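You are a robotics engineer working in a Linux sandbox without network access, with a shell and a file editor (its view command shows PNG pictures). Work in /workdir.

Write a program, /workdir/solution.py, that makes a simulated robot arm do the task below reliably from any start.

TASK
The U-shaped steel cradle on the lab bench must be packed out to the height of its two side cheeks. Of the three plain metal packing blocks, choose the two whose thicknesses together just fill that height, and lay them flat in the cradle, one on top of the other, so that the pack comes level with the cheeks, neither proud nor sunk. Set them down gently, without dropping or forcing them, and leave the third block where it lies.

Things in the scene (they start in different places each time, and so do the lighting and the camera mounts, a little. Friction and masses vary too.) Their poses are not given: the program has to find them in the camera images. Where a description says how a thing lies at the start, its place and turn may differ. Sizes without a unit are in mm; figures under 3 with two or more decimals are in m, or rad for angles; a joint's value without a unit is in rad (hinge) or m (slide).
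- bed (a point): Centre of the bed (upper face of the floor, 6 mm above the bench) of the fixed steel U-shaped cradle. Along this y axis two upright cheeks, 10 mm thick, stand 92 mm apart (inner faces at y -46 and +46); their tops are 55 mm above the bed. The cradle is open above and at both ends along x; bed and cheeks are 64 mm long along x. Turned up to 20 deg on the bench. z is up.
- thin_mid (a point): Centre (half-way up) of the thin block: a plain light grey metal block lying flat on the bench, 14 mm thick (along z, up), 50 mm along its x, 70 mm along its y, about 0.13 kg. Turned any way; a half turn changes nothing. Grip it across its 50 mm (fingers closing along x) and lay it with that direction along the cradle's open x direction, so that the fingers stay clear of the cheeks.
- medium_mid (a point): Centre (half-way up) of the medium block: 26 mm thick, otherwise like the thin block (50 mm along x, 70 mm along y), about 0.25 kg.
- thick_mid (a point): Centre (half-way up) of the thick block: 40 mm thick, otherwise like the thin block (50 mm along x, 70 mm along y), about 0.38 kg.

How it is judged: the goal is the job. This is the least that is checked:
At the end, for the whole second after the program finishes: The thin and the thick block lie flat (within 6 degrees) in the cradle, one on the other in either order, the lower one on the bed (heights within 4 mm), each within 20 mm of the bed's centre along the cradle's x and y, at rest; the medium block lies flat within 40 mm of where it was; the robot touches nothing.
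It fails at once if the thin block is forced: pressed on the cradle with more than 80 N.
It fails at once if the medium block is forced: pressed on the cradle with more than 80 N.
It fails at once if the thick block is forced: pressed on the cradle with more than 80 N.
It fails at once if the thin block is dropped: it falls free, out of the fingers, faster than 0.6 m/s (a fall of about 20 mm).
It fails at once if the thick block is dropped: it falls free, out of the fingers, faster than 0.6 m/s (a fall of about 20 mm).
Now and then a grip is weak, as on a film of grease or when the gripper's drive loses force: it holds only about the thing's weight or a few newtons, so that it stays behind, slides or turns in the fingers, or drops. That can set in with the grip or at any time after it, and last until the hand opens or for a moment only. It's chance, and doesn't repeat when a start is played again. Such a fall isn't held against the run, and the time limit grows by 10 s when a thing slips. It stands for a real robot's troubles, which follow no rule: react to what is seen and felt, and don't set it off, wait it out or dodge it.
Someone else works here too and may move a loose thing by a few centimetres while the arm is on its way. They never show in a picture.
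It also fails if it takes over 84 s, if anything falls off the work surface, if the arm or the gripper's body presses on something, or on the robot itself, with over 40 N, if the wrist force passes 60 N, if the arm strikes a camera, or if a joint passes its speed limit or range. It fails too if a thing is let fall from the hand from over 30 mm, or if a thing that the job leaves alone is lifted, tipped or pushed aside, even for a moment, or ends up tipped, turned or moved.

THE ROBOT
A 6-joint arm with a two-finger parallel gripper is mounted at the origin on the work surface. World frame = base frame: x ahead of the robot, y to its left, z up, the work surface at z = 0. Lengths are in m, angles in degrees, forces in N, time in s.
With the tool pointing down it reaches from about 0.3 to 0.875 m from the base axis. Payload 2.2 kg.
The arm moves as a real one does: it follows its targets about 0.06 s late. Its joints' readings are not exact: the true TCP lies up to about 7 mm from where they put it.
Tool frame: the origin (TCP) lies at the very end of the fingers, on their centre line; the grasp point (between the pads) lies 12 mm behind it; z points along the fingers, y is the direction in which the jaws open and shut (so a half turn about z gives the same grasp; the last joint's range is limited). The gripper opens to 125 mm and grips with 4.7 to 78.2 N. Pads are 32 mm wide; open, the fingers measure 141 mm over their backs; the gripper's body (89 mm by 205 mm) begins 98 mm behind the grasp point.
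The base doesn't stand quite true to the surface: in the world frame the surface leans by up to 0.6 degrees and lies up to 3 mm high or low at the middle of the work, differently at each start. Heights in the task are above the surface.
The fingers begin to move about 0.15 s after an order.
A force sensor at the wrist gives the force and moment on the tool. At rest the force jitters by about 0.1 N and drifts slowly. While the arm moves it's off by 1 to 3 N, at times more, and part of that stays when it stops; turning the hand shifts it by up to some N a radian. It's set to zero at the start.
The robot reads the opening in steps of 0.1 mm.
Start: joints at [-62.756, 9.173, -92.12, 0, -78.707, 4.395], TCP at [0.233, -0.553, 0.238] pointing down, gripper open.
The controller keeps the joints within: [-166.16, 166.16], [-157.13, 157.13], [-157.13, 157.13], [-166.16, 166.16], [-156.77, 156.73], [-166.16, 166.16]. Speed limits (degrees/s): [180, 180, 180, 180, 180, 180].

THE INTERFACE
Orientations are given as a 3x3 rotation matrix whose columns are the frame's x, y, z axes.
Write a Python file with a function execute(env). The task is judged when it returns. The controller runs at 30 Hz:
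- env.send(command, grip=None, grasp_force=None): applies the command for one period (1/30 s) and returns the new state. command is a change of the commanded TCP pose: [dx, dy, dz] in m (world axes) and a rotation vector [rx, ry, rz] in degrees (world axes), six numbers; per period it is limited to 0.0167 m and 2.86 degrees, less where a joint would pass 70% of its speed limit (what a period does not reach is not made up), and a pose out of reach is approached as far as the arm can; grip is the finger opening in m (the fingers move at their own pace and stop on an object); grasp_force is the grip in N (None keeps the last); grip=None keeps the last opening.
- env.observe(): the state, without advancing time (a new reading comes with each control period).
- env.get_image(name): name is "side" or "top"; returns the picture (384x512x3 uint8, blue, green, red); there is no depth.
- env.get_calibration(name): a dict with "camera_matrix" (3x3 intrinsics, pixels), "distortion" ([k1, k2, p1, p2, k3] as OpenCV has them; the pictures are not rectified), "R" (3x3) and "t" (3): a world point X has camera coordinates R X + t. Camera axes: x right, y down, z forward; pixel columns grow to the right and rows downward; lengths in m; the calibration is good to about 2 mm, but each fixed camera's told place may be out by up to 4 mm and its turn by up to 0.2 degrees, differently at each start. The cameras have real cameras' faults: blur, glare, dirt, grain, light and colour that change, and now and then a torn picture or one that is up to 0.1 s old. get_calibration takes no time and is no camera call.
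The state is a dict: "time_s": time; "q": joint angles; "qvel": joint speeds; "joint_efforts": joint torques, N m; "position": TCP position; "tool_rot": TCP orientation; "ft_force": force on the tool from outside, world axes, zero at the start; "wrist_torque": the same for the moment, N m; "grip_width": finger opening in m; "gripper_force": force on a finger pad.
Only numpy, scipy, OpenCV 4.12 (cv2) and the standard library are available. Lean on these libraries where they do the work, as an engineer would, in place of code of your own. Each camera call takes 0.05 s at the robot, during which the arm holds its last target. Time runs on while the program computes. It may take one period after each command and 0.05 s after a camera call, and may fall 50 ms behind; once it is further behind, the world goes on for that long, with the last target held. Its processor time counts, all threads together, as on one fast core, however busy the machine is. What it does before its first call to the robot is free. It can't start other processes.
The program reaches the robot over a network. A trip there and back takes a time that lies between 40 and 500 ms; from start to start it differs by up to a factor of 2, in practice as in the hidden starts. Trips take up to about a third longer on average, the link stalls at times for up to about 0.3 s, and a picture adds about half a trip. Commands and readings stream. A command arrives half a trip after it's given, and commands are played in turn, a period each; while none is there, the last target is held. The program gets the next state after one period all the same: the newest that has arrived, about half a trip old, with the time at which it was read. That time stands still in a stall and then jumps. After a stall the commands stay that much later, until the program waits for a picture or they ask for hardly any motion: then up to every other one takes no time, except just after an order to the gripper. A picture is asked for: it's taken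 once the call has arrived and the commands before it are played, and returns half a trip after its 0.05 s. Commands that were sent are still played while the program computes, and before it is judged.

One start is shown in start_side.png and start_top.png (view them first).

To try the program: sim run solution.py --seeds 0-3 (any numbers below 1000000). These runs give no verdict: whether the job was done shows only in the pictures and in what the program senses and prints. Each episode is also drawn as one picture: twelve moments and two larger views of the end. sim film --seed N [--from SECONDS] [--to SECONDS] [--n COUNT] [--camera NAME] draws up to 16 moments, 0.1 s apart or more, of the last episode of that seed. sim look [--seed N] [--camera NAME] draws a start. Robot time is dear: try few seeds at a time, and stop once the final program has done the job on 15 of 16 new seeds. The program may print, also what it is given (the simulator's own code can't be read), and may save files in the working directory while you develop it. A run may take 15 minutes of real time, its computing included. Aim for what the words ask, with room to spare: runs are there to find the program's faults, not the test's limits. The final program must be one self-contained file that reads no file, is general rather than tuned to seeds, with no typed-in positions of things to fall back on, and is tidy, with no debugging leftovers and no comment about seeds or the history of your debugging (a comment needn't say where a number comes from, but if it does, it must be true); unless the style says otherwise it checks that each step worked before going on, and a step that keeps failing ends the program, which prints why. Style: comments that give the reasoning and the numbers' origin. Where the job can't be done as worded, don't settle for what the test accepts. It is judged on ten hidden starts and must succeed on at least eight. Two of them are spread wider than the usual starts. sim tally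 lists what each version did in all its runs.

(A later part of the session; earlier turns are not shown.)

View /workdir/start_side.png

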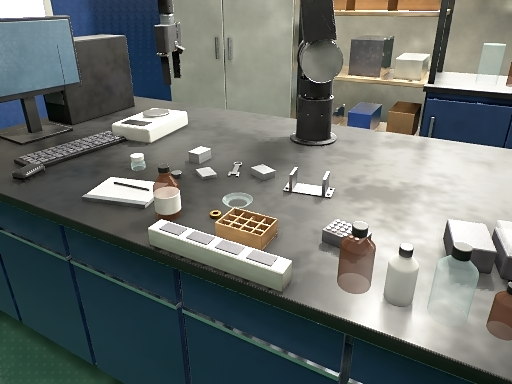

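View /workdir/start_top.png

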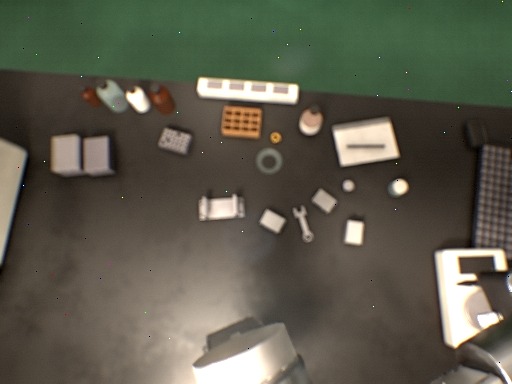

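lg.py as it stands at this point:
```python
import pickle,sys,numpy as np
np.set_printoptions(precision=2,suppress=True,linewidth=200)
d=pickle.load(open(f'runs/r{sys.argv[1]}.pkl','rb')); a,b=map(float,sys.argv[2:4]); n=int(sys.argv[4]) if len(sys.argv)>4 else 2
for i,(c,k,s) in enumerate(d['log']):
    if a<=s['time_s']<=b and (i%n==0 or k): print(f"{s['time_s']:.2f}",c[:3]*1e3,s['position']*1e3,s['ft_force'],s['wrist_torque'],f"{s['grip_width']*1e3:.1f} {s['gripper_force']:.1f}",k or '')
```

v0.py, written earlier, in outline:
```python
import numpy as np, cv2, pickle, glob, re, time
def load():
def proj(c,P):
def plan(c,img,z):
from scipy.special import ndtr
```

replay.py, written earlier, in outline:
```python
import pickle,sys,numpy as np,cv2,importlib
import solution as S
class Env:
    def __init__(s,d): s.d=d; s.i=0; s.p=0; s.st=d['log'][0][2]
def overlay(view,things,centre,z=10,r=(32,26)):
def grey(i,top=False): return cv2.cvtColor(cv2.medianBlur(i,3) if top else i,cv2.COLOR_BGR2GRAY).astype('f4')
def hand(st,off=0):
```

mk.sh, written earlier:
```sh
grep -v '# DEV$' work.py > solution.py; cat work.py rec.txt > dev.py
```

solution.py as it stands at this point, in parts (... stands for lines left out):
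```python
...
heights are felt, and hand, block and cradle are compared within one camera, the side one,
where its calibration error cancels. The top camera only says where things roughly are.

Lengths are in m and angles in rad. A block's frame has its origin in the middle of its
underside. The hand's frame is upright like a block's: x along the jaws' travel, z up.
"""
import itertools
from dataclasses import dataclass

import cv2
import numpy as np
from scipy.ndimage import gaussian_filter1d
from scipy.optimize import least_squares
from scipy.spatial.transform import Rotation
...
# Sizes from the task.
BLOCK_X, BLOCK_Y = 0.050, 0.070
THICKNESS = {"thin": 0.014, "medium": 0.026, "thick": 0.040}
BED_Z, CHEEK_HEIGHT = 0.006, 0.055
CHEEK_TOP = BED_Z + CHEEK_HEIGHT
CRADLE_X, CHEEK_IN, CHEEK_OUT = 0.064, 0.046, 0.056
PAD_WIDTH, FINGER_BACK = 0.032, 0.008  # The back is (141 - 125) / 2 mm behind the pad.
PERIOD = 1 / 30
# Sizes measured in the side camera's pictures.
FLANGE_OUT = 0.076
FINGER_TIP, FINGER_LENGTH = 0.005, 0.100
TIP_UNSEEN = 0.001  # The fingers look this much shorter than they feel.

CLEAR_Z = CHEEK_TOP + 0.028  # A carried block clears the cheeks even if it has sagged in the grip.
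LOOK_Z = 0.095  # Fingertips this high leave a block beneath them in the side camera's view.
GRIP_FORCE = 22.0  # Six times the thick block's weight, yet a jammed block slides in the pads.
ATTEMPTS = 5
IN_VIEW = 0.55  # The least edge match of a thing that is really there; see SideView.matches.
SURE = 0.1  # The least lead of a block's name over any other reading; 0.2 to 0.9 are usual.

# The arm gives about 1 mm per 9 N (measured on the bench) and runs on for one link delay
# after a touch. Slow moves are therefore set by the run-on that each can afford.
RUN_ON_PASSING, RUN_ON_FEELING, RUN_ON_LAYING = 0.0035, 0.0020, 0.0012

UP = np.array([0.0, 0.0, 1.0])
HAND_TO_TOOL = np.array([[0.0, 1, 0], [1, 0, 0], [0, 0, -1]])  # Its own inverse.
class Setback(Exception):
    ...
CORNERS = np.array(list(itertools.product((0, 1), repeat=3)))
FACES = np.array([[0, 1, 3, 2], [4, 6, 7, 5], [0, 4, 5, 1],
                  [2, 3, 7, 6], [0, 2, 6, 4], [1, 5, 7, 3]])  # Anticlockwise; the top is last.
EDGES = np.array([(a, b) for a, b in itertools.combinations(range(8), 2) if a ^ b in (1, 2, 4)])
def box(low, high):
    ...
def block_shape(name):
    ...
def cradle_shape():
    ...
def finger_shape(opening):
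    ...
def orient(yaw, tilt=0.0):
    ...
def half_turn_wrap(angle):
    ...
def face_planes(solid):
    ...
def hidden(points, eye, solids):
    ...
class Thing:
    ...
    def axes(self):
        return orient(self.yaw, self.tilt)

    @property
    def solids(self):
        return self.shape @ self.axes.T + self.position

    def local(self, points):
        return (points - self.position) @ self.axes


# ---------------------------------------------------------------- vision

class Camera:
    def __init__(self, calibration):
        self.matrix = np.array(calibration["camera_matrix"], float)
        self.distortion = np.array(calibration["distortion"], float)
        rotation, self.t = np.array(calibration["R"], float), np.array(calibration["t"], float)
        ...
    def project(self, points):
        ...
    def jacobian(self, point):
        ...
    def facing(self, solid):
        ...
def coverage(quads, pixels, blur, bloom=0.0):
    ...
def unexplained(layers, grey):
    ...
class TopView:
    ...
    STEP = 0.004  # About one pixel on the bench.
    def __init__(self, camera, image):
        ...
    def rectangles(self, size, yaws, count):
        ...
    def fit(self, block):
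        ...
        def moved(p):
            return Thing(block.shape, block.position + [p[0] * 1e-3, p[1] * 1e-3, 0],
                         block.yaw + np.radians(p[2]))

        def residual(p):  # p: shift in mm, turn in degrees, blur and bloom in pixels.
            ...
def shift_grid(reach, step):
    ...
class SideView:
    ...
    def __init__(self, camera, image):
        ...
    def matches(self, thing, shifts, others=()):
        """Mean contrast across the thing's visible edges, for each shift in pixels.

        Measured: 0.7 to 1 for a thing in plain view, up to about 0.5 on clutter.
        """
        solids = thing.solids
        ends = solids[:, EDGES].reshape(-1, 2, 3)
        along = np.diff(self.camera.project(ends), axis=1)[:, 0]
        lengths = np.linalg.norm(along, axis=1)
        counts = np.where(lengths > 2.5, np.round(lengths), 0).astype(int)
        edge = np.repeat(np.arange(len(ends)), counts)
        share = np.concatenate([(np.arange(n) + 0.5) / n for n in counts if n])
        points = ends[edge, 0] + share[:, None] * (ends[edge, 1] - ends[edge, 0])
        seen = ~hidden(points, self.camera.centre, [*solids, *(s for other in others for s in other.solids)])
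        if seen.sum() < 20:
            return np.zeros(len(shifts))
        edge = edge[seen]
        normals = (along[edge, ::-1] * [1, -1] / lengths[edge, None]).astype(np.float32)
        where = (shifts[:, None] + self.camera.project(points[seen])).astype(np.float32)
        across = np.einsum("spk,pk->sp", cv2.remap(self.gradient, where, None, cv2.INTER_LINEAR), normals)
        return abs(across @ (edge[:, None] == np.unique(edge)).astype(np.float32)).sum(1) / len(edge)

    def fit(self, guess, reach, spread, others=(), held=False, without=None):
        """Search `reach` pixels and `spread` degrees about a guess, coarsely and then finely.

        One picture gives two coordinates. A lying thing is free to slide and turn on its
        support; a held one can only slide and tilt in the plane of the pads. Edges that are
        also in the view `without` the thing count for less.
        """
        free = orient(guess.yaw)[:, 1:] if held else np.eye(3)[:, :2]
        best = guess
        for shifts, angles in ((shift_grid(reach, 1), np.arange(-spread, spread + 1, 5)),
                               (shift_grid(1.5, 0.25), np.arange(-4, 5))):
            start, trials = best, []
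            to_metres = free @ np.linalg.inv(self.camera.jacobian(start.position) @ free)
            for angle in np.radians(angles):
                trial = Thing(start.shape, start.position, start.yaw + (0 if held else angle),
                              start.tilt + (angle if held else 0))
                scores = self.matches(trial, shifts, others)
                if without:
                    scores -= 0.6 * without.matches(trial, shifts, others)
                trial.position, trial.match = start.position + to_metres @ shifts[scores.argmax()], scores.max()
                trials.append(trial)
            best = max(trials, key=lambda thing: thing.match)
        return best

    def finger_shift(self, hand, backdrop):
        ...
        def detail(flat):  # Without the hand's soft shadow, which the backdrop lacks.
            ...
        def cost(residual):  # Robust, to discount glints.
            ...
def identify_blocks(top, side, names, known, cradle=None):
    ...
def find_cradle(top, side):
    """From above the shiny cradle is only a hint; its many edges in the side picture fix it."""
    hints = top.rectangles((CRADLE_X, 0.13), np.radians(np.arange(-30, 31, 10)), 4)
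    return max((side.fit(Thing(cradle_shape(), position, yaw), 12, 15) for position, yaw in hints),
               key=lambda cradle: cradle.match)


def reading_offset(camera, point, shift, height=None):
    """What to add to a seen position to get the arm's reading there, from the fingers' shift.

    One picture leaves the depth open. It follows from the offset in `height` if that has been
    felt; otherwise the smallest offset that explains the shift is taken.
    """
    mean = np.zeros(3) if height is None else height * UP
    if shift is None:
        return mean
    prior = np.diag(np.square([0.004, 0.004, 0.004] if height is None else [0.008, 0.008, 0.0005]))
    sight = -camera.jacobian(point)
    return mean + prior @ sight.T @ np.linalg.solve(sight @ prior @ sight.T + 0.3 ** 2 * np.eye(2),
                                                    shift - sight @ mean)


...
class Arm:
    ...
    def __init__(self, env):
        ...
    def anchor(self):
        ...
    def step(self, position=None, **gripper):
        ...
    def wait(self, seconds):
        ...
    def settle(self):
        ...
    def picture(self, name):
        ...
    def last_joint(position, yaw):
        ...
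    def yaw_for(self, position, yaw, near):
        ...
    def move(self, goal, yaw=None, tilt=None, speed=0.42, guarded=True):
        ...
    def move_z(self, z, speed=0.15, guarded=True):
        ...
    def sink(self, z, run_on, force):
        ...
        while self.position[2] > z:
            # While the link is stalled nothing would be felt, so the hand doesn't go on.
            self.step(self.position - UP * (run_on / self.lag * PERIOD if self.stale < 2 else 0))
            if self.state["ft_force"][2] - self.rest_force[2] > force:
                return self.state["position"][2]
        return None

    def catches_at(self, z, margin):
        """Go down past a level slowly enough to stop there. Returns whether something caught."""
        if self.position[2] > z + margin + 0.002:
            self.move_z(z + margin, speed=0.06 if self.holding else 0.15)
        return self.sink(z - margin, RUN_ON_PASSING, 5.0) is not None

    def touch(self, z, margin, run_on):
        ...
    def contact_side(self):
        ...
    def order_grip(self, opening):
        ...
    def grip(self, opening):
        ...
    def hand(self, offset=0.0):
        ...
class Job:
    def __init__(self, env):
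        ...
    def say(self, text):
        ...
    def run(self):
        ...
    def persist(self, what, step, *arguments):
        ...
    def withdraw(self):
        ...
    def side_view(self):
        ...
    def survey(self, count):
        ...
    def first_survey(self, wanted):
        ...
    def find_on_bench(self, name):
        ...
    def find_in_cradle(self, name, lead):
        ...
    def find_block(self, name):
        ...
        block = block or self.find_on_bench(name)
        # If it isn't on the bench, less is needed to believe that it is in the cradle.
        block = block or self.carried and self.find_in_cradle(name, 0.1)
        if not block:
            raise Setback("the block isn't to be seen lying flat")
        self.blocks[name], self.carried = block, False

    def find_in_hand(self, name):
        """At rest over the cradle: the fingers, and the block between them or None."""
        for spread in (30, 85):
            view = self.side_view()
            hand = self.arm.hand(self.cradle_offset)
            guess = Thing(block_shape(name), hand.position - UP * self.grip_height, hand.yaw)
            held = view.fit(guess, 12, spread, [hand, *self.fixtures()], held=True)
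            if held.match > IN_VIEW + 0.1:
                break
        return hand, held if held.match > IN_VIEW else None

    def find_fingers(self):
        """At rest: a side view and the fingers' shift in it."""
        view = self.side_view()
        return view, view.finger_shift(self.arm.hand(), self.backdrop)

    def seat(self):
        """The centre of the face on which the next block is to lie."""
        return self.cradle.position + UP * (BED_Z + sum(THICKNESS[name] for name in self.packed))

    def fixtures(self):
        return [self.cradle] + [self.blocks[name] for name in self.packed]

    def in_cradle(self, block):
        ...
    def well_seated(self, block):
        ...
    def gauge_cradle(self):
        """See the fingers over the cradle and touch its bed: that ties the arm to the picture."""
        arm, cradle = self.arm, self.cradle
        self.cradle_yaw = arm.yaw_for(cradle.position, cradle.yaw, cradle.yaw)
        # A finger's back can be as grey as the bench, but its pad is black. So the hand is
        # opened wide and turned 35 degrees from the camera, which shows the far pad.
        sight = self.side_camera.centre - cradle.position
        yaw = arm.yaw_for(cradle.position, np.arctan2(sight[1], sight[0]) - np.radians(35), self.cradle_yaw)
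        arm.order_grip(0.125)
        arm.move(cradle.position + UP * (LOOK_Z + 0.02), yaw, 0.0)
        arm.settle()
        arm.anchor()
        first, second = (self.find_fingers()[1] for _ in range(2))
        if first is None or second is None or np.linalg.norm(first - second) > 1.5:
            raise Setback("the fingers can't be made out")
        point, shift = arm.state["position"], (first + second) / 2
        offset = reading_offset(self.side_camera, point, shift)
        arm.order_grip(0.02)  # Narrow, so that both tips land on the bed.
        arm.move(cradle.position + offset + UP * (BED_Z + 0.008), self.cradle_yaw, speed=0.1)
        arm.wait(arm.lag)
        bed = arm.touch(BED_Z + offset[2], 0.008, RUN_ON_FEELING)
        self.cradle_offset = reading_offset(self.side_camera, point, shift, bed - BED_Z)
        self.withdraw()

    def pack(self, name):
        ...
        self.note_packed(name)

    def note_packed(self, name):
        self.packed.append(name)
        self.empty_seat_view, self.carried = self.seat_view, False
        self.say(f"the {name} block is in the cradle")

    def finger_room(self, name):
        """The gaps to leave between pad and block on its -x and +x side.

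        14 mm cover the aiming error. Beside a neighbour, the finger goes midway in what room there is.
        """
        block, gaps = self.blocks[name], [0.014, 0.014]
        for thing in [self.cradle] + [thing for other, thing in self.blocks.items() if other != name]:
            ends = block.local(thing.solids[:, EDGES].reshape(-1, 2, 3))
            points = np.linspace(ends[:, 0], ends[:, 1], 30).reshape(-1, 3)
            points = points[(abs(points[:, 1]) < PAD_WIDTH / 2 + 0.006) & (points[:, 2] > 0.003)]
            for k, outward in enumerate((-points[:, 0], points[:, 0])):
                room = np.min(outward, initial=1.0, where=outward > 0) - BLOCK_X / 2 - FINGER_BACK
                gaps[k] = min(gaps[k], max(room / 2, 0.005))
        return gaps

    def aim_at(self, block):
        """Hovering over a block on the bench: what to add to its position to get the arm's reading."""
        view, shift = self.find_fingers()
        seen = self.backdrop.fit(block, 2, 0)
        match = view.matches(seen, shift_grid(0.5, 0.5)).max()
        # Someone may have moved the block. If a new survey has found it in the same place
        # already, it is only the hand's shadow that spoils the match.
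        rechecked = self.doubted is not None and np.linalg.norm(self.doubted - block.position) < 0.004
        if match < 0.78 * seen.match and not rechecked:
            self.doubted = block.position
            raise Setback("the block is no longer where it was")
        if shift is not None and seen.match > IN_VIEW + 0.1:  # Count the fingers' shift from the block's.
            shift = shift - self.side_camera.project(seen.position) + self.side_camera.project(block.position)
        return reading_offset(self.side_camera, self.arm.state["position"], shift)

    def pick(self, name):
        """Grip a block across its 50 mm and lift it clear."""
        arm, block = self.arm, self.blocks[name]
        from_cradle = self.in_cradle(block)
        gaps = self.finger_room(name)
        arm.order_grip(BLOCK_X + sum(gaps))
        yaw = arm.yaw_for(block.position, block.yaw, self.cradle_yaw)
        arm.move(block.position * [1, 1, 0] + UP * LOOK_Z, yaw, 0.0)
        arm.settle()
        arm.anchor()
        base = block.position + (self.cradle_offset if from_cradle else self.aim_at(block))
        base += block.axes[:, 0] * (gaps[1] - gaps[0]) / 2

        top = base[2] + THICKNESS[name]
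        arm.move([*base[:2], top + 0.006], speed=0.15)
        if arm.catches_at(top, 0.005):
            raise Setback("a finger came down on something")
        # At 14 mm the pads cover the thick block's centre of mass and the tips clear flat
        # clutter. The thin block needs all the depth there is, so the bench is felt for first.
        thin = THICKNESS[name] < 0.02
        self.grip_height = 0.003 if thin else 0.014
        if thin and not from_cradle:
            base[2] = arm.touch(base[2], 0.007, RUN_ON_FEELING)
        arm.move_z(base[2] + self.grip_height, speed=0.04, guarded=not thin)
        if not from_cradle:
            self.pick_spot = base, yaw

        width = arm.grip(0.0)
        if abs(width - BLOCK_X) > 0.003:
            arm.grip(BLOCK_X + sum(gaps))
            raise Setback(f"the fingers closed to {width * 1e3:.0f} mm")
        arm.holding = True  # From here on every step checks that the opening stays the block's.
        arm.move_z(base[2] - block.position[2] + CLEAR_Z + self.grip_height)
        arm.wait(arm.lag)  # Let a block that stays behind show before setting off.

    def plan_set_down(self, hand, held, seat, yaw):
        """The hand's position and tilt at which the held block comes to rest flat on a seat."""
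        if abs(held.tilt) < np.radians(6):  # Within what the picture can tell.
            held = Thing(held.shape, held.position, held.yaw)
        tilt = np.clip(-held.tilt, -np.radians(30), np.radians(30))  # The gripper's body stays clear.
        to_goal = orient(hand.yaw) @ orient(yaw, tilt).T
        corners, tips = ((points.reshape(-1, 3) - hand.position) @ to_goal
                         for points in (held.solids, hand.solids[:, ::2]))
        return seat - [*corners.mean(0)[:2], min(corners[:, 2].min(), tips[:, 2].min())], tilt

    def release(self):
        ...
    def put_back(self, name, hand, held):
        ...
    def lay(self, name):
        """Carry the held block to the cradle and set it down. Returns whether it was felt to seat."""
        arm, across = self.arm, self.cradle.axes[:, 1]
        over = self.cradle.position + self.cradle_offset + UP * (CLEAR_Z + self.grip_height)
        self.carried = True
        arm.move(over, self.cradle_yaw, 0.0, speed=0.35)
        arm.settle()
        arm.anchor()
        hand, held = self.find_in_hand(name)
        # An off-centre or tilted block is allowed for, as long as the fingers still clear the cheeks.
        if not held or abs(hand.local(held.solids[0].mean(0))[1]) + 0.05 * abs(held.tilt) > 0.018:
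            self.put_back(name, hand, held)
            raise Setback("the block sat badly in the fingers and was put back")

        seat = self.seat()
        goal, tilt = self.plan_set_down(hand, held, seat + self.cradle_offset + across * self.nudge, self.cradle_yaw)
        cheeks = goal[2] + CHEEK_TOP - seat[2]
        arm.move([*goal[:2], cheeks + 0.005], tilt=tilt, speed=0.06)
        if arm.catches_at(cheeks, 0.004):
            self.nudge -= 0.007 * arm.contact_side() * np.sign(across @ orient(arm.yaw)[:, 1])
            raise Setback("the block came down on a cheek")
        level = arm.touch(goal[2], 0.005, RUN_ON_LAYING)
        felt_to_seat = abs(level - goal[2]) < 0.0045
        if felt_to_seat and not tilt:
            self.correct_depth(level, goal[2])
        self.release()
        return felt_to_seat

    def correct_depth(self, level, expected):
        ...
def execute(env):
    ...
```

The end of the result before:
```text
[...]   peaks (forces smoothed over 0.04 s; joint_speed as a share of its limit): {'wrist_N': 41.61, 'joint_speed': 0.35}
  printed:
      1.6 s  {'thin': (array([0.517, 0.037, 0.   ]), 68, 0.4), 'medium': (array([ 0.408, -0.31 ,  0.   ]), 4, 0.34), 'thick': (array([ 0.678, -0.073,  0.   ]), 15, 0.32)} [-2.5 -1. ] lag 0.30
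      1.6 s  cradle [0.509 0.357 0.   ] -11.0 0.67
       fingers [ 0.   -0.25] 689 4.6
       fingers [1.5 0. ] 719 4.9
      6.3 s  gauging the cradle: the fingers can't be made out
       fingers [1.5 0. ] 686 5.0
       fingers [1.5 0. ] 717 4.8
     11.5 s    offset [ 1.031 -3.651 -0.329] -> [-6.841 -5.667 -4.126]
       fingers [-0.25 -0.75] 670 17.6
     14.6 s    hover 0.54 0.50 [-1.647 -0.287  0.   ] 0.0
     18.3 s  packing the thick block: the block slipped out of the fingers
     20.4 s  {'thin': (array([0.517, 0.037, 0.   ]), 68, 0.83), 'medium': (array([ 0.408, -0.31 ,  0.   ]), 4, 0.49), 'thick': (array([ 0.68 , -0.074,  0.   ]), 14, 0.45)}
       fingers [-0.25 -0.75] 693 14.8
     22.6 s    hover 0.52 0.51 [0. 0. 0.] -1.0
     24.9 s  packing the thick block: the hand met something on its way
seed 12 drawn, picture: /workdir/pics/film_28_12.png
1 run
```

```bash
cd /workdir; ls -t runs | head -2; python3 lg.py 16406 16.2 18.4 4; echo; python3 lg.py 16406 23.8 25.2 2; echo; python3 lg.py 12535 43.7 44.3 2; python3 lg.py 12535 47.3 47.9 2; sim film --seed 12 --from 23 --to 25.1 --n 2 --camera side; python3 -c "
import cv2,pickle,numpy as np
d=pickle.load(open('data/d12_16406.pkl','rb'))
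a=cv2.resize(d['img']['side'][0][130:240,120:260],None,fx=6,fy=6,interpolation=cv2.INTER_CUBIC);b=cv2.resize(d['img']['top'][0][80:190,210:350],None,fx=6,fy=6,interpolation=cv2.INTER_CUBIC)
cv2.imwrite('v.png',np.hstack([a,b]))"
```

View /workdir/pics/film_28_12.png

View /workdir/v.png

```text
r12535.pkl
r28633.pkl


43.71 [ 0.    0.   -0.39] [587.26 172.32  75.2 ] [ 0.44 -0.89 -2.9 ] [0.02 0.04 0.01] 50.4 21.7 
43.77 [ 0.    0.   -0.39] [587.56 172.52  74.7 ] [ 0.29 -0.62 -2.75] [ 0.05  0.05 -0.01] 50.4 21.7 
43.84 [ 0.    0.   -0.39] [587.82 172.54  73.97] [ 0.43 -0.68 -2.77] [ 0.03  0.05 -0.01] 50.4 21.7 
43.91 [ 0.    0.   -0.39] [587.69 172.52  73.07] [ 0.32 -0.38 -2.68] [0.05 0.03 0.  ] 50.4 21.7 
43.95 [ 0.    0.   -0.39] [587.38 172.45  72.36] [ 0.22 -0.28 -2.74] [ 0.05  0.04 -0.  ] 50.4 21.7 
44.03 [ 0.    0.   -0.39] [587.64 172.4   72.18] [-0.35 -1.    3.44] [0.06 0.3  0.02] 50.4 21.7 
44.11 [0.   0.   0.42] [587.74 172.35  72.01] [-1.71 -1.44  8.26] [0.18 0.7  0.05] 50.4 21.8 
44.17 [0.   0.   1.91] [588.03 172.42  71.93] [-1.98 -1.61 11.51] [0.17 0.83 0.08] 50.4 21.8 
44.24 [0.   0.   3.74] [588.63 172.52  71.64] [-1.31 -1.89 11.71] [0.07 0.68 0.07] 50.1 21.8 
44.30 [0.  0.  4.7] [588.81 172.51  71.23] [-1.22 -2.16 11.98] [0.04 0.58 0.05] 49.9 22.0 
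47.33 [ 0.    0.   -0.12] [585.46 164.84  71.09] [-0.42 -1.09  1.71] [0.1  0.25 0.01] 49.9 22.0 
47.41 [ 0.    0.   -0.52] [585.91 164.94  71.  ] [-1.29 -1.1   5.85] [0.15 0.51 0.06] 49.9 22.0 
47.48 [ 0.    0.   -1.02] [586.35 165.04  70.93] [-1.72 -1.63  9.78] [0.22 0.67 0.06] 49.9 22.0 
47.54 [ 0.    0.   -1.28] [586.78 165.    70.62] [-0.77 -2.06  8.81] [0.02 0.45 0.06] 49.9 22.0 
47.61 [ 0.   0.  -1.3] [586.78 164.81  70.29] [-1.3  -2.55  8.79] [-0.08  0.53  0.07] 49.9 22.0 
47.67 [ 0.   0.  -1.3] [587.15 164.83  69.77] [-1.37 -2.46  9.91] [-0.15  0.47  0.05] 49.9 22.0 
47.74 [0.   0.   0.09] [587.63 164.49  67.83] [-0.65 -3.83 10.04] [-0.41  0.37  0.04] 49.9 22.0 
47.81 [0.   0.   1.09] [587.65 163.96  65.16] [-0.51 -4.74  9.87] [-0.7   0.28  0.04] 49.9 22.0 
47.87 [0.   0.   2.98] [587.51 163.52  62.67] [-0.22 -5.94  9.75] [-0.91  0.24  0.04] 49.9 22.0 
picture: /workdir/pics/part_1_12.png
Traceback (most recent call last):
  File "/workdir/lg.py", line 3, in <module>
    d=pickle.load(open(f'runs/r{sys.argv[1]}.pkl','rb')); a,b=map(float,sys.argv[2:4]); n=int(sys.argv[4]) if len(sys.argv)>4 else 2
                  ~~~~^^^^^^^^^^^^^^^^^^^^^^^^^^^^^^^^^
FileNotFoundError: [Errno 2] No such file or directory: 'runs/r16406.pkl'
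Traceback (most recent call last):
  File "/workdir/lg.py", line 3, in <module>
    d=pickle.load(open(f'runs/r{sys.argv[1]}.pkl','rb')); a,b=map(float,sys.argv[2:4]); n=int(sys.argv[4]) if len(sys.argv)>4 else 2
                  ~~~~^^^^^^^^^^^^^^^^^^^^^^^^^^^^^^^^^
FileNotFoundError: [Errno 2] No such file or directory: 'runs/r16406.pkl'
```

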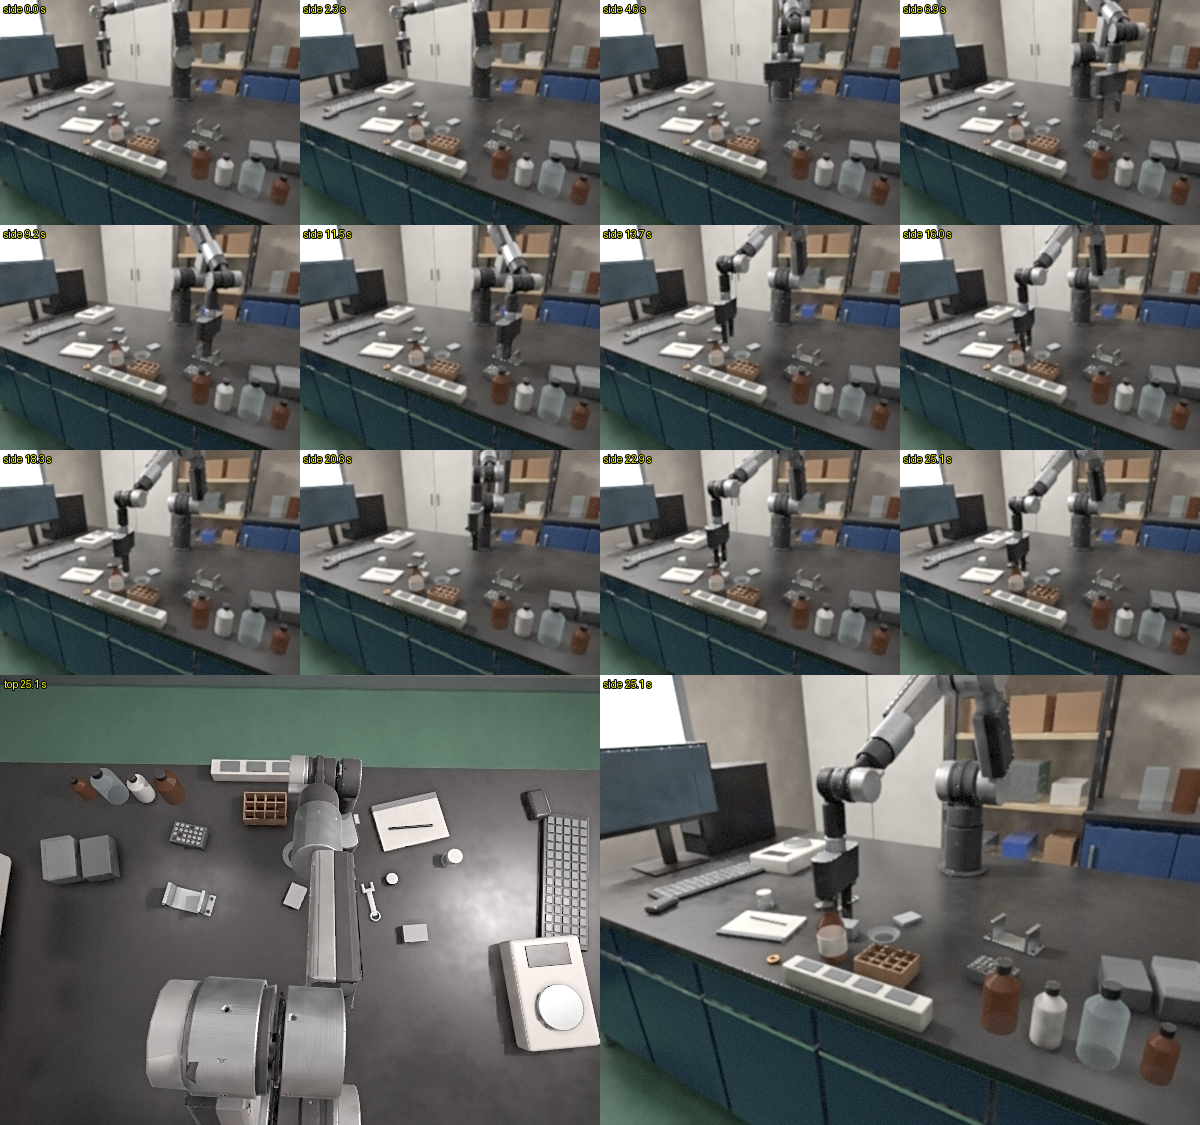

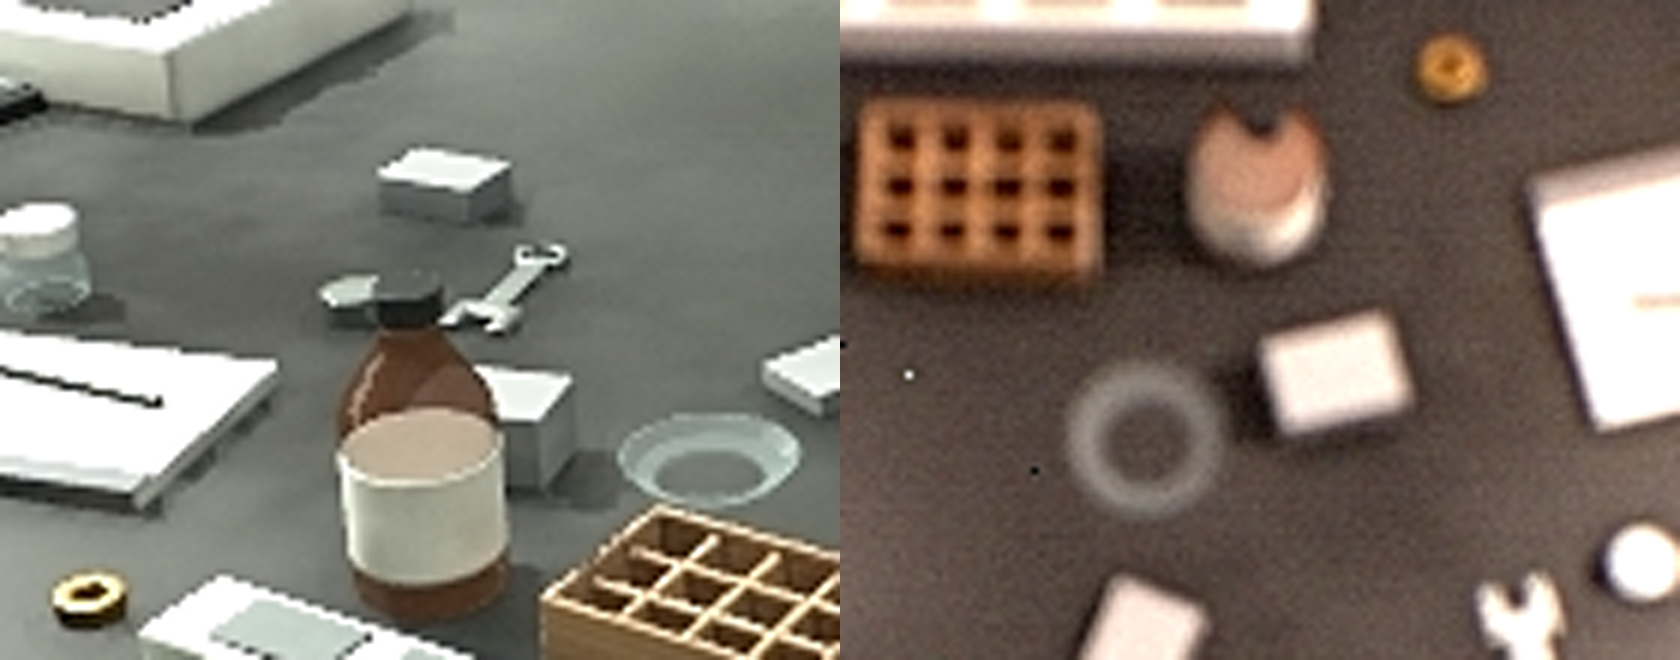

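```bash
cd /workdir; cat > t10.py <<'E'
from v0 import load
from solution import *
D=load(); d=D[12]; sc=Camera(d['cal']['side']); tc=Camera(d['cal']['top']); sc.matrix[:2,2]+=[-2.5,-1]
r=least_squares(lambda p:np.r_[sc.project(p)-[187.5,176.5],tc.project(p)-[279.8,97]],[.8,0,.14]); print(r.x,r.fun)
c=r.x*[1,1,0]
im=cv2.resize(d['img']['side'][0][165:245,155:225],None,fx=12,fy=12,interpolation=cv2.INTER_CUBIC)
s=sc.centre-c; s[2]=0; s/=np.linalg.norm(s); l=np.cross(UP,s)
for z in np.arange(0,.161,.01):
    for x in np.arange(-.04,.041,.01):
        p=(sc.project(c+UP*z+l*x)-[155,165]+.5)*12; cv2.circle(im,tuple(p.astype(int).tolist()),2,(0,255,0) if round(z*100)%5 else (0,0,255),-1)
cv2.imwrite('v.png',im)
E
python3 t10.py
```

View /workdir/v.png

```text
[ 0.78701454 -0.02512776  0.15289403] [-0.07317091 -0.01786689 -0.07535853  0.05237182]
```

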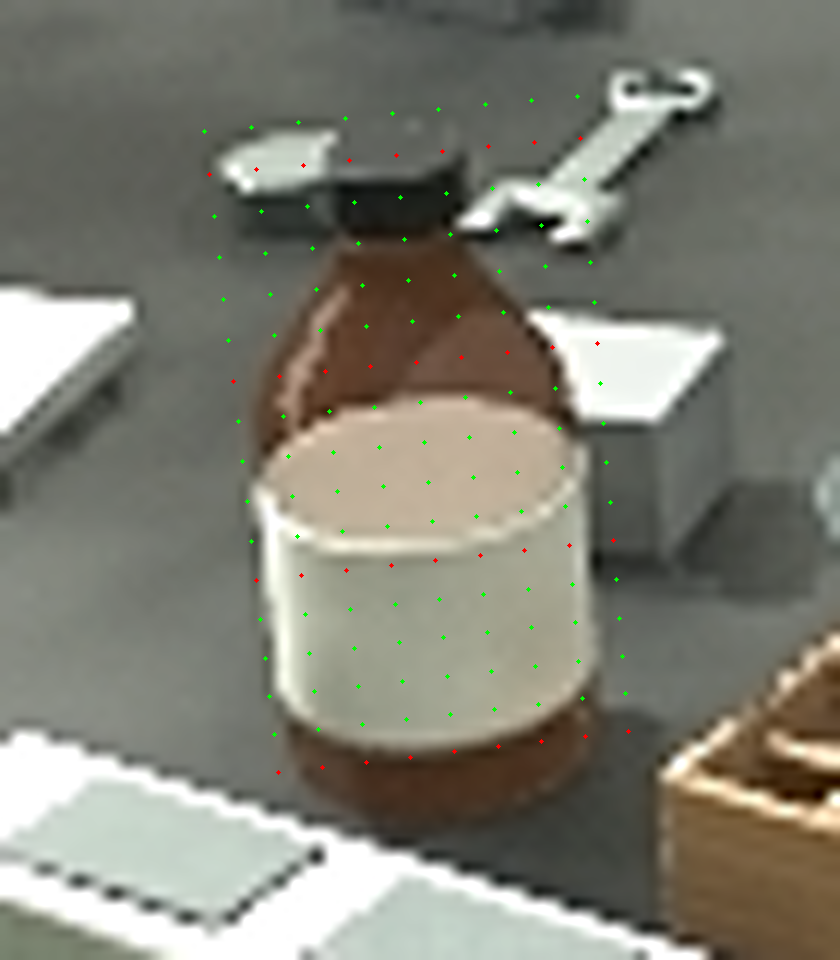

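```bash
cd /workdir; cat > p7.py <<'E'
s=open('work.py').read()
def rep(a,b):
    global s
    assert s.count(a)==1,a
    s=s.replace(a,b)
rep("from dataclasses import dataclass","from dataclasses import dataclass, replace")
rep('''PERIOD = 1 / 30
''','''MAX_OPENING = 0.125
BODY_LENGTH, BODY_WIDTH, BODY_ABOVE_TIPS = 0.205, 0.089, 0.110
PERIOD = 1 / 30
''')
rep('''TIP_UNSEEN = 0.001 ''','''BOTTLE_Z, BOTTLE_RADIUS = (0.0, 0.092, 0.130, 0.151), (0.036, 0.036, 0.015, 0.015)
LABEL_Z = (0.020, 0.072)
TIP_UNSEEN = 0.001 ''')
rep('''    def local(self, points):
        return (points - self.position) @ self.axes
''','''    @property
    def edges(self):
        return self.solids[:, EDGES].reshape(-1, 2, 3)

    def local(self, points):
        return (points - self.position) @ self.axes


class Bottle(Thing):
    """The reagent bottle, the one thing near the blocks that is tall enough to meet the gripper's body."""

    @classmethod
    def facing(cls, camera, position):
        sight = camera.centre - position
        return cls(np.empty((0, 8, 3)), position, np.arctan2(sight[1], sight[0]))

    @property
    def edges(self):
        """Being round, it shows its two flanks, the front of its foot and the rims of its label."""
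        lines = [[(0, sign * r, z) for r, z in zip(BOTTLE_RADIUS, BOTTLE_Z)] for sign in (-1, 1)]
        for z, span in ((0.0, 90), (LABEL_Z[0], 90), (LABEL_Z[1], 180)):
            lines.append([(BOTTLE_RADIUS[0] * np.cos(a), BOTTLE_RADIUS[0] * np.sin(a), z)
                          for a in np.radians(np.arange(-span, span + 1, 30))])
        return np.array([pair for line in lines for pair in zip(line, line[1:])]) @ self.axes.T + self.position
''')
rep('''        solids = thing.solids
        ends = solids[:, EDGES].reshape(-1, 2, 3)
''','''        ends = thing.edges
''')
rep("[*solids, *(s for other in others for s in other.solids)]","[s for each in (thing, *others) for s in each.solids]")
rep('''                trial = Thing(start.shape, start.position, start.yaw + (0 if held else angle),
                              start.tilt + (angle if held else 0))
''','''                trial = replace(start, tilt=start.tilt + angle) if held else replace(start, yaw=start.yaw + angle)
''')
rep('''def reading_offset''','''def find_bottle(side, near):
    """The bottle if it stands within some 70 mm of a point, else None."""
    bottle = side.fit(Bottle.facing(side.camera, near), 32, 0)
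    bottle = side.fit(Bottle.facing(side.camera, bottle.position), 6, 0)  # Now at its true size.
    print("   bottle", bottle.position, round(bottle.match, 2))  # DEV
    return bottle if bottle.match > BOTTLE_IN_VIEW else None


def reading_offset''')
rep('''SURE = 0.1 ''','''BOTTLE_IN_VIEW = 0.55
SURE = 0.1 ''')
rep("arm.order_grip(0.125)","arm.order_grip(MAX_OPENING)")

a=s.index('    def catches_at'); b=s.index('    def touch')
s=s[:a]+'''    def catches_above(self, z, run_on=RUN_ON_PASSING):
        """Sink until the readings show the hand to be below z. Returns whether something caught."""
        return self.sink(z - run_on, run_on, 5.0) is not None

'''+s[b:]

a=s.index('    def finger_room'); b=s.index('    def aim_at')
s=s[:a]+'''    def plan_gaps(self, name):
        """The gaps between pad and block on its -x and +x side, and whether the body is then clear."""
        block, room = self.blocks[name], np.ones(2)
        for thing in [self.cradle] + [thing for other, thing in self.blocks.items() if other != name]:
            ends = block.local(thing.edges)
            points = np.linspace(ends[:, 0], ends[:, 1], 30).reshape(-1, 3)
            x = points[(abs(points[:, 1]) < PAD_WIDTH / 2 + 0.006) & (points[:, 2] > 0.003), 0]
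            room = np.minimum(room, [np.min(out, initial=1.0, where=out > 0) for out in (-x, x)])
        room -= BLOCK_X / 2 + FINGER_BACK
        # 14 mm cover the aiming error. Beside a neighbour, the finger goes midway in the room there is.
        gaps = np.clip(room / 2, 0.005, 0.014)

        # If the bottle stands under one end of the gripper's body, the hand keeps away from it
        # by opening lopsidedly; closing then draws the block over to the hand's middle.
        radius = np.interp(BODY_ABOVE_TIPS, BOTTLE_Z, BOTTLE_RADIUS) + 0.010  # With the aiming error.
        for near, sign in enumerate((-1, 1)):
            bottle = find_bottle(self.backdrop, block.position * [1, 1, 0] + block.axes[:, 0] * sign * 0.11)
            if bottle is None:
                continue
            x, y, _ = block.local(bottle.position) * sign
            beside = max(abs(y) - BODY_WIDTH / 2, 0)
            overlap = BODY_LENGTH / 2 + np.sqrt(max(radius ** 2 - beside ** 2, 0)) - x
            if x > 0 and beside < radius and overlap > (gaps[1 - near] - gaps[near]) / 2:
                gaps[near] = min(gaps[near], 0.010)
                wanted = max(gaps[near] + 2 * overlap, gaps[1 - near])
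                gaps[1 - near] = min(wanted, MAX_OPENING - BLOCK_X - gaps[near], max(room[1 - near] - 0.007, 0.005))
                return gaps, gaps[1 - near] == wanted
        return gaps, True

'''+s[b:]
a=s.index('        gaps = self.finger_room(name)'); b=s.index('        if not from_cradle:\n            self.pick_spot')
s=s[:a]+'''        gaps, body_clear = self.plan_gaps(name)
        self.say(f"  gaps {gaps * 1e3} {body_clear}")  # DEV
        base = block.position + block.axes[:, 0] * (gaps[1] - gaps[0]) / 2
        arm.order_grip(BLOCK_X + sum(gaps))
        yaw = arm.yaw_for(base, block.yaw, self.cradle_yaw)
        arm.move([*base[:2], LOOK_Z], yaw, 0.0)
        arm.settle()
        arm.anchor()
        base = base + (self.cradle_offset if from_cradle else self.aim_at(block))

        # At 14 mm the pads cover the thick block's centre of mass and the tips clear flat
        # clutter. The thin block needs all the depth there is, so the bench is felt for first.
        thin = THICKNESS[name] < 0.02
        self.grip_height = 0.003 if thin else 0.014
        # The hand creeps wherever a finger could land on the block, or the body on the bottle.
        top = base[2] + THICKNESS[name]
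        bottle_level = base[2] + BOTTLE_Z[-1] - BODY_ABOVE_TIPS
        arm.move([*base[:2], (top if body_clear else max(top, bottle_level)) + 0.006], speed=0.15)
        if thin and not from_cradle:
            arm.wait(arm.lag)
            bench = arm.touch(base[2], arm.position[2] - base[2], RUN_ON_FEELING)
            self.say(f"  bench {(bench - base[2]) * 1e3:.1f}")  # DEV
            caught, base[2] = bench > base[2] + 0.008, bench
        elif body_clear:
            caught = arm.catches_above(top - 0.005)
        else:
            caught = arm.catches_above(base[2] + self.grip_height, RUN_ON_FEELING)
        if caught:
            raise Setback("the hand came down on something")
        arm.move_z(base[2] + self.grip_height, speed=0.04, guarded=not thin)
'''+s[b:]
rep("if arm.catches_at(cheeks, 0.004):","if arm.catches_above(cheeks - 0.004):")
rep('''        goal, tilt = self.plan_set_down(hand, held, seat + self.cradle_offset + across * self.nudge, self.cradle_yaw)
''','''        # Aimed dead centre, blocks were measured to land about 3 mm towards the side camera.
        towards = (self.side_camera.centre - seat) * [1, 1, 0]
        aim = seat + self.cradle_offset + across * self.nudge - 0.003 * towards / np.linalg.norm(towards)
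        goal, tilt = self.plan_set_down(hand, held, aim, self.cradle_yaw)
''')
a=s.index('    def find_in_hand'); b=s.index('    def find_fingers')
s=s[:a]+'''    def find_in_hand(self, name):
        """At rest over the cradle: the fingers, and the block between them if two pictures agree on it."""
        sightings = []
        for spread in (30, 30, 85, 85):  # Degrees of tilt to search.
            view = self.side_view()
            hand = self.arm.hand(self.cradle_offset)
            guess = Thing(block_shape(name), hand.position - UP * self.grip_height, hand.yaw)
            held = view.fit(guess, 12, spread, [hand, *self.fixtures()], held=True)
            self.say(f"  held {hand.local(held.position) * 1e3} tilt {np.degrees(held.tilt):.1f} match {held.match:.2f}")  # DEV
            if held.match > IN_VIEW:
                for other in sightings:
                    if np.linalg.norm(held.position - other.position) < 0.003:
                        return hand, replace(held, position=(held.position + other.position) / 2,
                                             tilt=(held.tilt + other.tilt) / 2)
                sightings.append(held)
        return hand, None

'''+s[b:]
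rep("held = Thing(held.shape, held.position, held.yaw)","held = replace(held, tilt=0.0)")
rep('''            return Thing(block.shape, block.position + [p[0] * 1e-3, p[1] * 1e-3, 0],
                         block.yaw + np.radians(p[2]))''','''            return replace(block, position=block.position + [p[0] * 1e-3, p[1] * 1e-3, 0],
                           yaw=block.yaw + np.radians(p[2]))''')
open('work.py','w').write(s)
E
python3 p7.py; sh mk.sh; cat > t11.py <<'E'
import work,sys; sys.modules['solution']=work
from v0 import load
from replay import *
import io,contextlib,time
np.set_printoptions(precision=3,suppress=True,linewidth=220)
S.BOTTLE_IN_VIEW=0
for k,d in enumerate(load()):
    tc=S.Camera(d['cal']['top']); sc=S.Camera(d['cal']['side'])
    T=S.TopView(tc,grey(d['img']['top'][0],1)); V=S.SideView(sc,grey(d['img']['side'][0]))
    b,m,sh=S.identify_blocks(T,V,list(S.THICKNESS),{}); sc.matrix[:2,2]+=sh
    with contextlib.redirect_stdout(io.StringIO()):
        t=time.time(); tr=S.find_bottle(V,np.array([.78,-.08,0])); t=time.time()-t
        o=[S.find_bottle(V,x.position+x.axes[:,0]*s*.11) for x in b.values() for s in(-1,1)]
    print(k,tr.position,f'{tr.match:.2f} t{t:.2f}',' '.join(f"{x.match:.2f}{'*' if np.linalg.norm(x.position-tr.position)<.01 else ''}" for x in o))
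E
python3 t11.py
```

```text
0 [ 0.85  -0.114  0.   ] 0.61 t0.06 0.60* 0.39 0.39 0.48 0.50 0.46
1 [ 0.809 -0.087  0.   ] 0.63 t0.05 0.47 0.40 0.45 0.48 0.62* 0.47
2 [ 0.822 -0.03   0.   ] 0.68 t0.05 0.44 0.40 0.53 0.40 0.67* 0.46
3 [ 0.779 -0.13   0.   ] 0.61 t0.05 0.46 0.42 0.42 0.61* 0.42 0.42
4 [ 0.803 -0.063  0.   ] 0.57 t0.05 0.57* 0.34 0.40 0.34 0.56* 0.36
5 [ 0.823 -0.102  0.   ] 0.52 t0.05 0.53* 0.33 0.41 0.36 0.45 0.39
6 [ 0.844 -0.098  0.   ] 0.56 t0.05 0.55 0.35 0.38 0.37 0.45 0.45
7 [ 0.793 -0.135  0.   ] 0.66 t0.05 0.52 0.41 0.41 0.66* 0.42 0.41
8 [ 0.825 -0.109  0.   ] 0.81 t0.04 0.41 0.43 0.48 0.54 0.54 0.54
9 [ 0.809 -0.052  0.   ] 0.77 t0.05 0.48 0.77* 0.77* 0.48 0.49 0.48
10 [ 0.813 -0.055  0.   ] 0.67 t0.04 0.47 0.67* 0.47 0.47 0.48 0.41
11 [ 0.774 -0.138  0.   ] 0.70 t0.03 0.70* 0.45 0.45 0.45 0.45 0.45
12 [ 0.789 -0.026  0.   ] 0.73 t0.05 0.37 0.31 0.48 0.51 0.72* 0.73*
13 [ 0.81  -0.059  0.   ] 0.80 t0.05 0.37 0.40 0.37 0.80* 0.80* 0.45
```

```bash
cd /workdir; cat > t12.py <<'E'
import work,sys; sys.modules['solution']=work
from v0 import load
from replay import *
import io,contextlib
S.BOTTLE_IN_VIEW=0; C=[]
for k,d in enumerate(load()):
    sc=S.Camera(d['cal']['side']); V=S.SideView(sc,grey(d['img']['side'][0]))
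    with contextlib.redirect_stdout(io.StringIO()): C.append((V,S.find_bottle(V,np.array([.78,-.08,0]))))
def f(p):
    S.BOTTLE_Z=(0,p[0],p[1],p[2]); S.BOTTLE_RADIUS=(p[3],p[3],p[4],p[4]); S.LABEL_Z=(p[5],p[6])
    return np.array([V.matches(b,S.shift_grid(2,.25)).max() for V,b in C])
p=np.array([92,130,151,36,15,20,72.])
for it in range(3):
    for i in range(7):
        c=[(f((p+d*np.eye(7)[i])*1e-3).mean(),d) for d in ((-4,-2,-1,0,1,2,4) if i not in(3,4) else (-1,-.5,0,.5,1))]; p[i]+=max(c)[1]
    print(p,np.round(f(p*1e-3),2))
E
python3 t12.py
```

```text
[ 88. 126. 147.  36.  15.  22.  72.] [0.65 0.69 0.68 0.61 0.61 0.55 0.59 0.66 0.84 0.82 0.69 0.72 0.74 0.83]
[ 84. 128. 143.  36.  15.  22.  72.] [0.66 0.71 0.69 0.6  0.61 0.57 0.59 0.67 0.82 0.84 0.69 0.72 0.76 0.85]
[ 82.  129.  143.   36.   14.5  22.   72. ] [0.66 0.72 0.69 0.6  0.6  0.57 0.6  0.66 0.81 0.85 0.7  0.72 0.76 0.85]
```

```bash
cd /workdir; cat > p8.py <<'E'
s=open('work.py').read()
def rep(a,b):
    global s
    assert s.count(a)==1,a
    s=s.replace(a,b)
rep("(0.0, 0.092, 0.130, 0.151)","(0.0, 0.086, 0.128, 0.151)"); rep("LABEL_Z = (0.020,","LABEL_Z = (0.022,")
rep('''    def edges(self):
        return self.solids[:, EDGES].reshape(-1, 2, 3)
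''','''    def edges(self):
        """Lines along which the contrast keeps its sign, each as a row of points."""
        return self.solids[:, EDGES].reshape(-1, 2, 3)
''')
a=s.index('        lines = [[(0, sign'); b=s.index('# ---------------------------------------------------------------- vision')
s=s[:a]+'''        radius = BOTTLE_RADIUS[0]
        levels = (0.0, *LABEL_Z, *BOTTLE_Z[1:])
        lines = [[(0, sign * np.interp(z, BOTTLE_Z, BOTTLE_RADIUS), z) for z in np.linspace(low, high, 7)]
                 for sign in (-1, 1) for low, high in zip(levels, levels[1:])]
        for z, front in ((0.0, 1), (LABEL_Z[0], 1), (LABEL_Z[1], 1), (LABEL_Z[1], -1)):
            lines.append([(front * radius * np.sin(a), radius * np.cos(a), z) for a in np.linspace(0, np.pi, 7)])
        return np.array(lines) @ self.axes.T + self.position


'''+s[b:]
a=s.index('        ends = thing.edges\n'); b=s.index('    def fit(self, guess')
s=s[:a]+'''        edges = thing.edges
        starts, spans = edges[:, :-1].reshape(-1, 3), np.diff(edges, axis=1).reshape(-1, 3)
        along = np.diff(self.camera.project(edges), axis=1).reshape(-1, 2)
        lengths = np.linalg.norm(along, axis=1)
        counts = np.where(lengths > 1.5, np.round(lengths), 0).astype(int)  # A sample to a pixel.
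        piece = np.repeat(np.arange(len(counts)), counts)
        share = np.concatenate([(np.arange(n) + 0.5) / n for n in counts if n])
        points = starts[piece] + share[:, None] * spans[piece]
        seen = ~hidden(points, self.camera.centre, [s for each in (thing, *others) for s in each.solids])
        if seen.sum() < 20:
            return np.zeros(len(shifts))
        piece = piece[seen]
        normals = (along[piece, ::-1] * [1, -1] / lengths[piece, None]).astype(np.float32)
        where = (shifts[:, None] + self.camera.project(points[seen])).astype(np.float32)
        across = np.einsum("spk,pk->sp", cv2.remap(self.gradient, where, None, cv2.INTER_LINEAR), normals)
        edge = piece // (edges.shape[1] - 1)
        return abs(across @ (edge[:, None] == np.unique(edge)).astype(np.float32)).sum(1) / len(edge)

'''+s[b:]
s=s.replace("lengths > 1.5","lengths > 2.5").replace("levels = (0.0, *LABEL_Z, *BOTTLE_Z[1:])","levels = (LABEL_Z[0], LABEL_Z[1], BOTTLE_Z[1], BOTTLE_Z[2])").replace("levels = (LABEL_Z[0], LABEL_Z[1], BOTTLE_Z[1], BOTTLE_Z[2])\n","flanks = (LABEL_Z, BOTTLE_Z[1:3])  # Label and shoulder.\n").replace("for low, high in zip(levels, levels[1:])]","for low, high in flanks]")
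rep("it shows its two flanks, the front of its foot and the rims of its label.","it shows its flanks, the front of its foot and the rims of its label.")
open('work.py','w').write(s)
E
python3 p8.py; python3 t11.py
```

```text
0 [ 0.849 -0.113  0.   ] 0.59 t0.06 0.57 0.43 0.43 0.43 0.84 0.67
1 [ 0.811 -0.086  0.   ] 0.72 t0.05 0.73 0.38 0.73 0.73 0.51 0.51
2 [ 0.822 -0.03   0.   ] 0.62 t0.05 0.41 0.54 0.42 0.54 0.62* 0.53
3 [ 0.779 -0.129  0.   ] 0.61 t0.04 0.81 0.41 0.60 0.61* 0.60 0.60
4 [ 0.802 -0.063  0.   ] 0.67 t0.04 0.67* 0.33 0.50 0.44 0.67* 0.38
5 [ 0.821 -0.103  0.   ] 0.62 t0.05 0.61* 0.37 0.48 0.38 0.71 0.48
6 [ 0.845 -0.097  0.   ] 0.53 t0.04 0.80 0.50 0.57 0.49 0.47 0.47
7 [ 0.793 -0.135  0.   ] 0.71 t0.04 0.69 0.58 0.46 0.71* 0.53 0.53
8 [ 0.823 -0.111  0.   ] 0.63 t0.04 0.34 0.56 0.89 0.64 0.63 0.64
9 [ 0.81  -0.053  0.   ] 0.88 t0.05 0.71 0.88* 0.88* 0.71 0.71 0.73
10 [ 0.813 -0.056  0.   ] 0.72 t0.04 0.72 0.47 0.72 0.72 0.49 0.49
11 [ 0.774 -0.137  0.   ] 0.76 t0.04 0.71 0.58 0.58 0.58 0.58 0.58
12 [ 0.79  -0.024  0.   ] 0.87 t0.05 0.35 0.54 0.67 0.64 0.86* 0.87*
13 [ 0.806 -0.063  0.   ] 0.82 t0.05 0.34 0.43 0.56 0.82* 0.37 0.58
```

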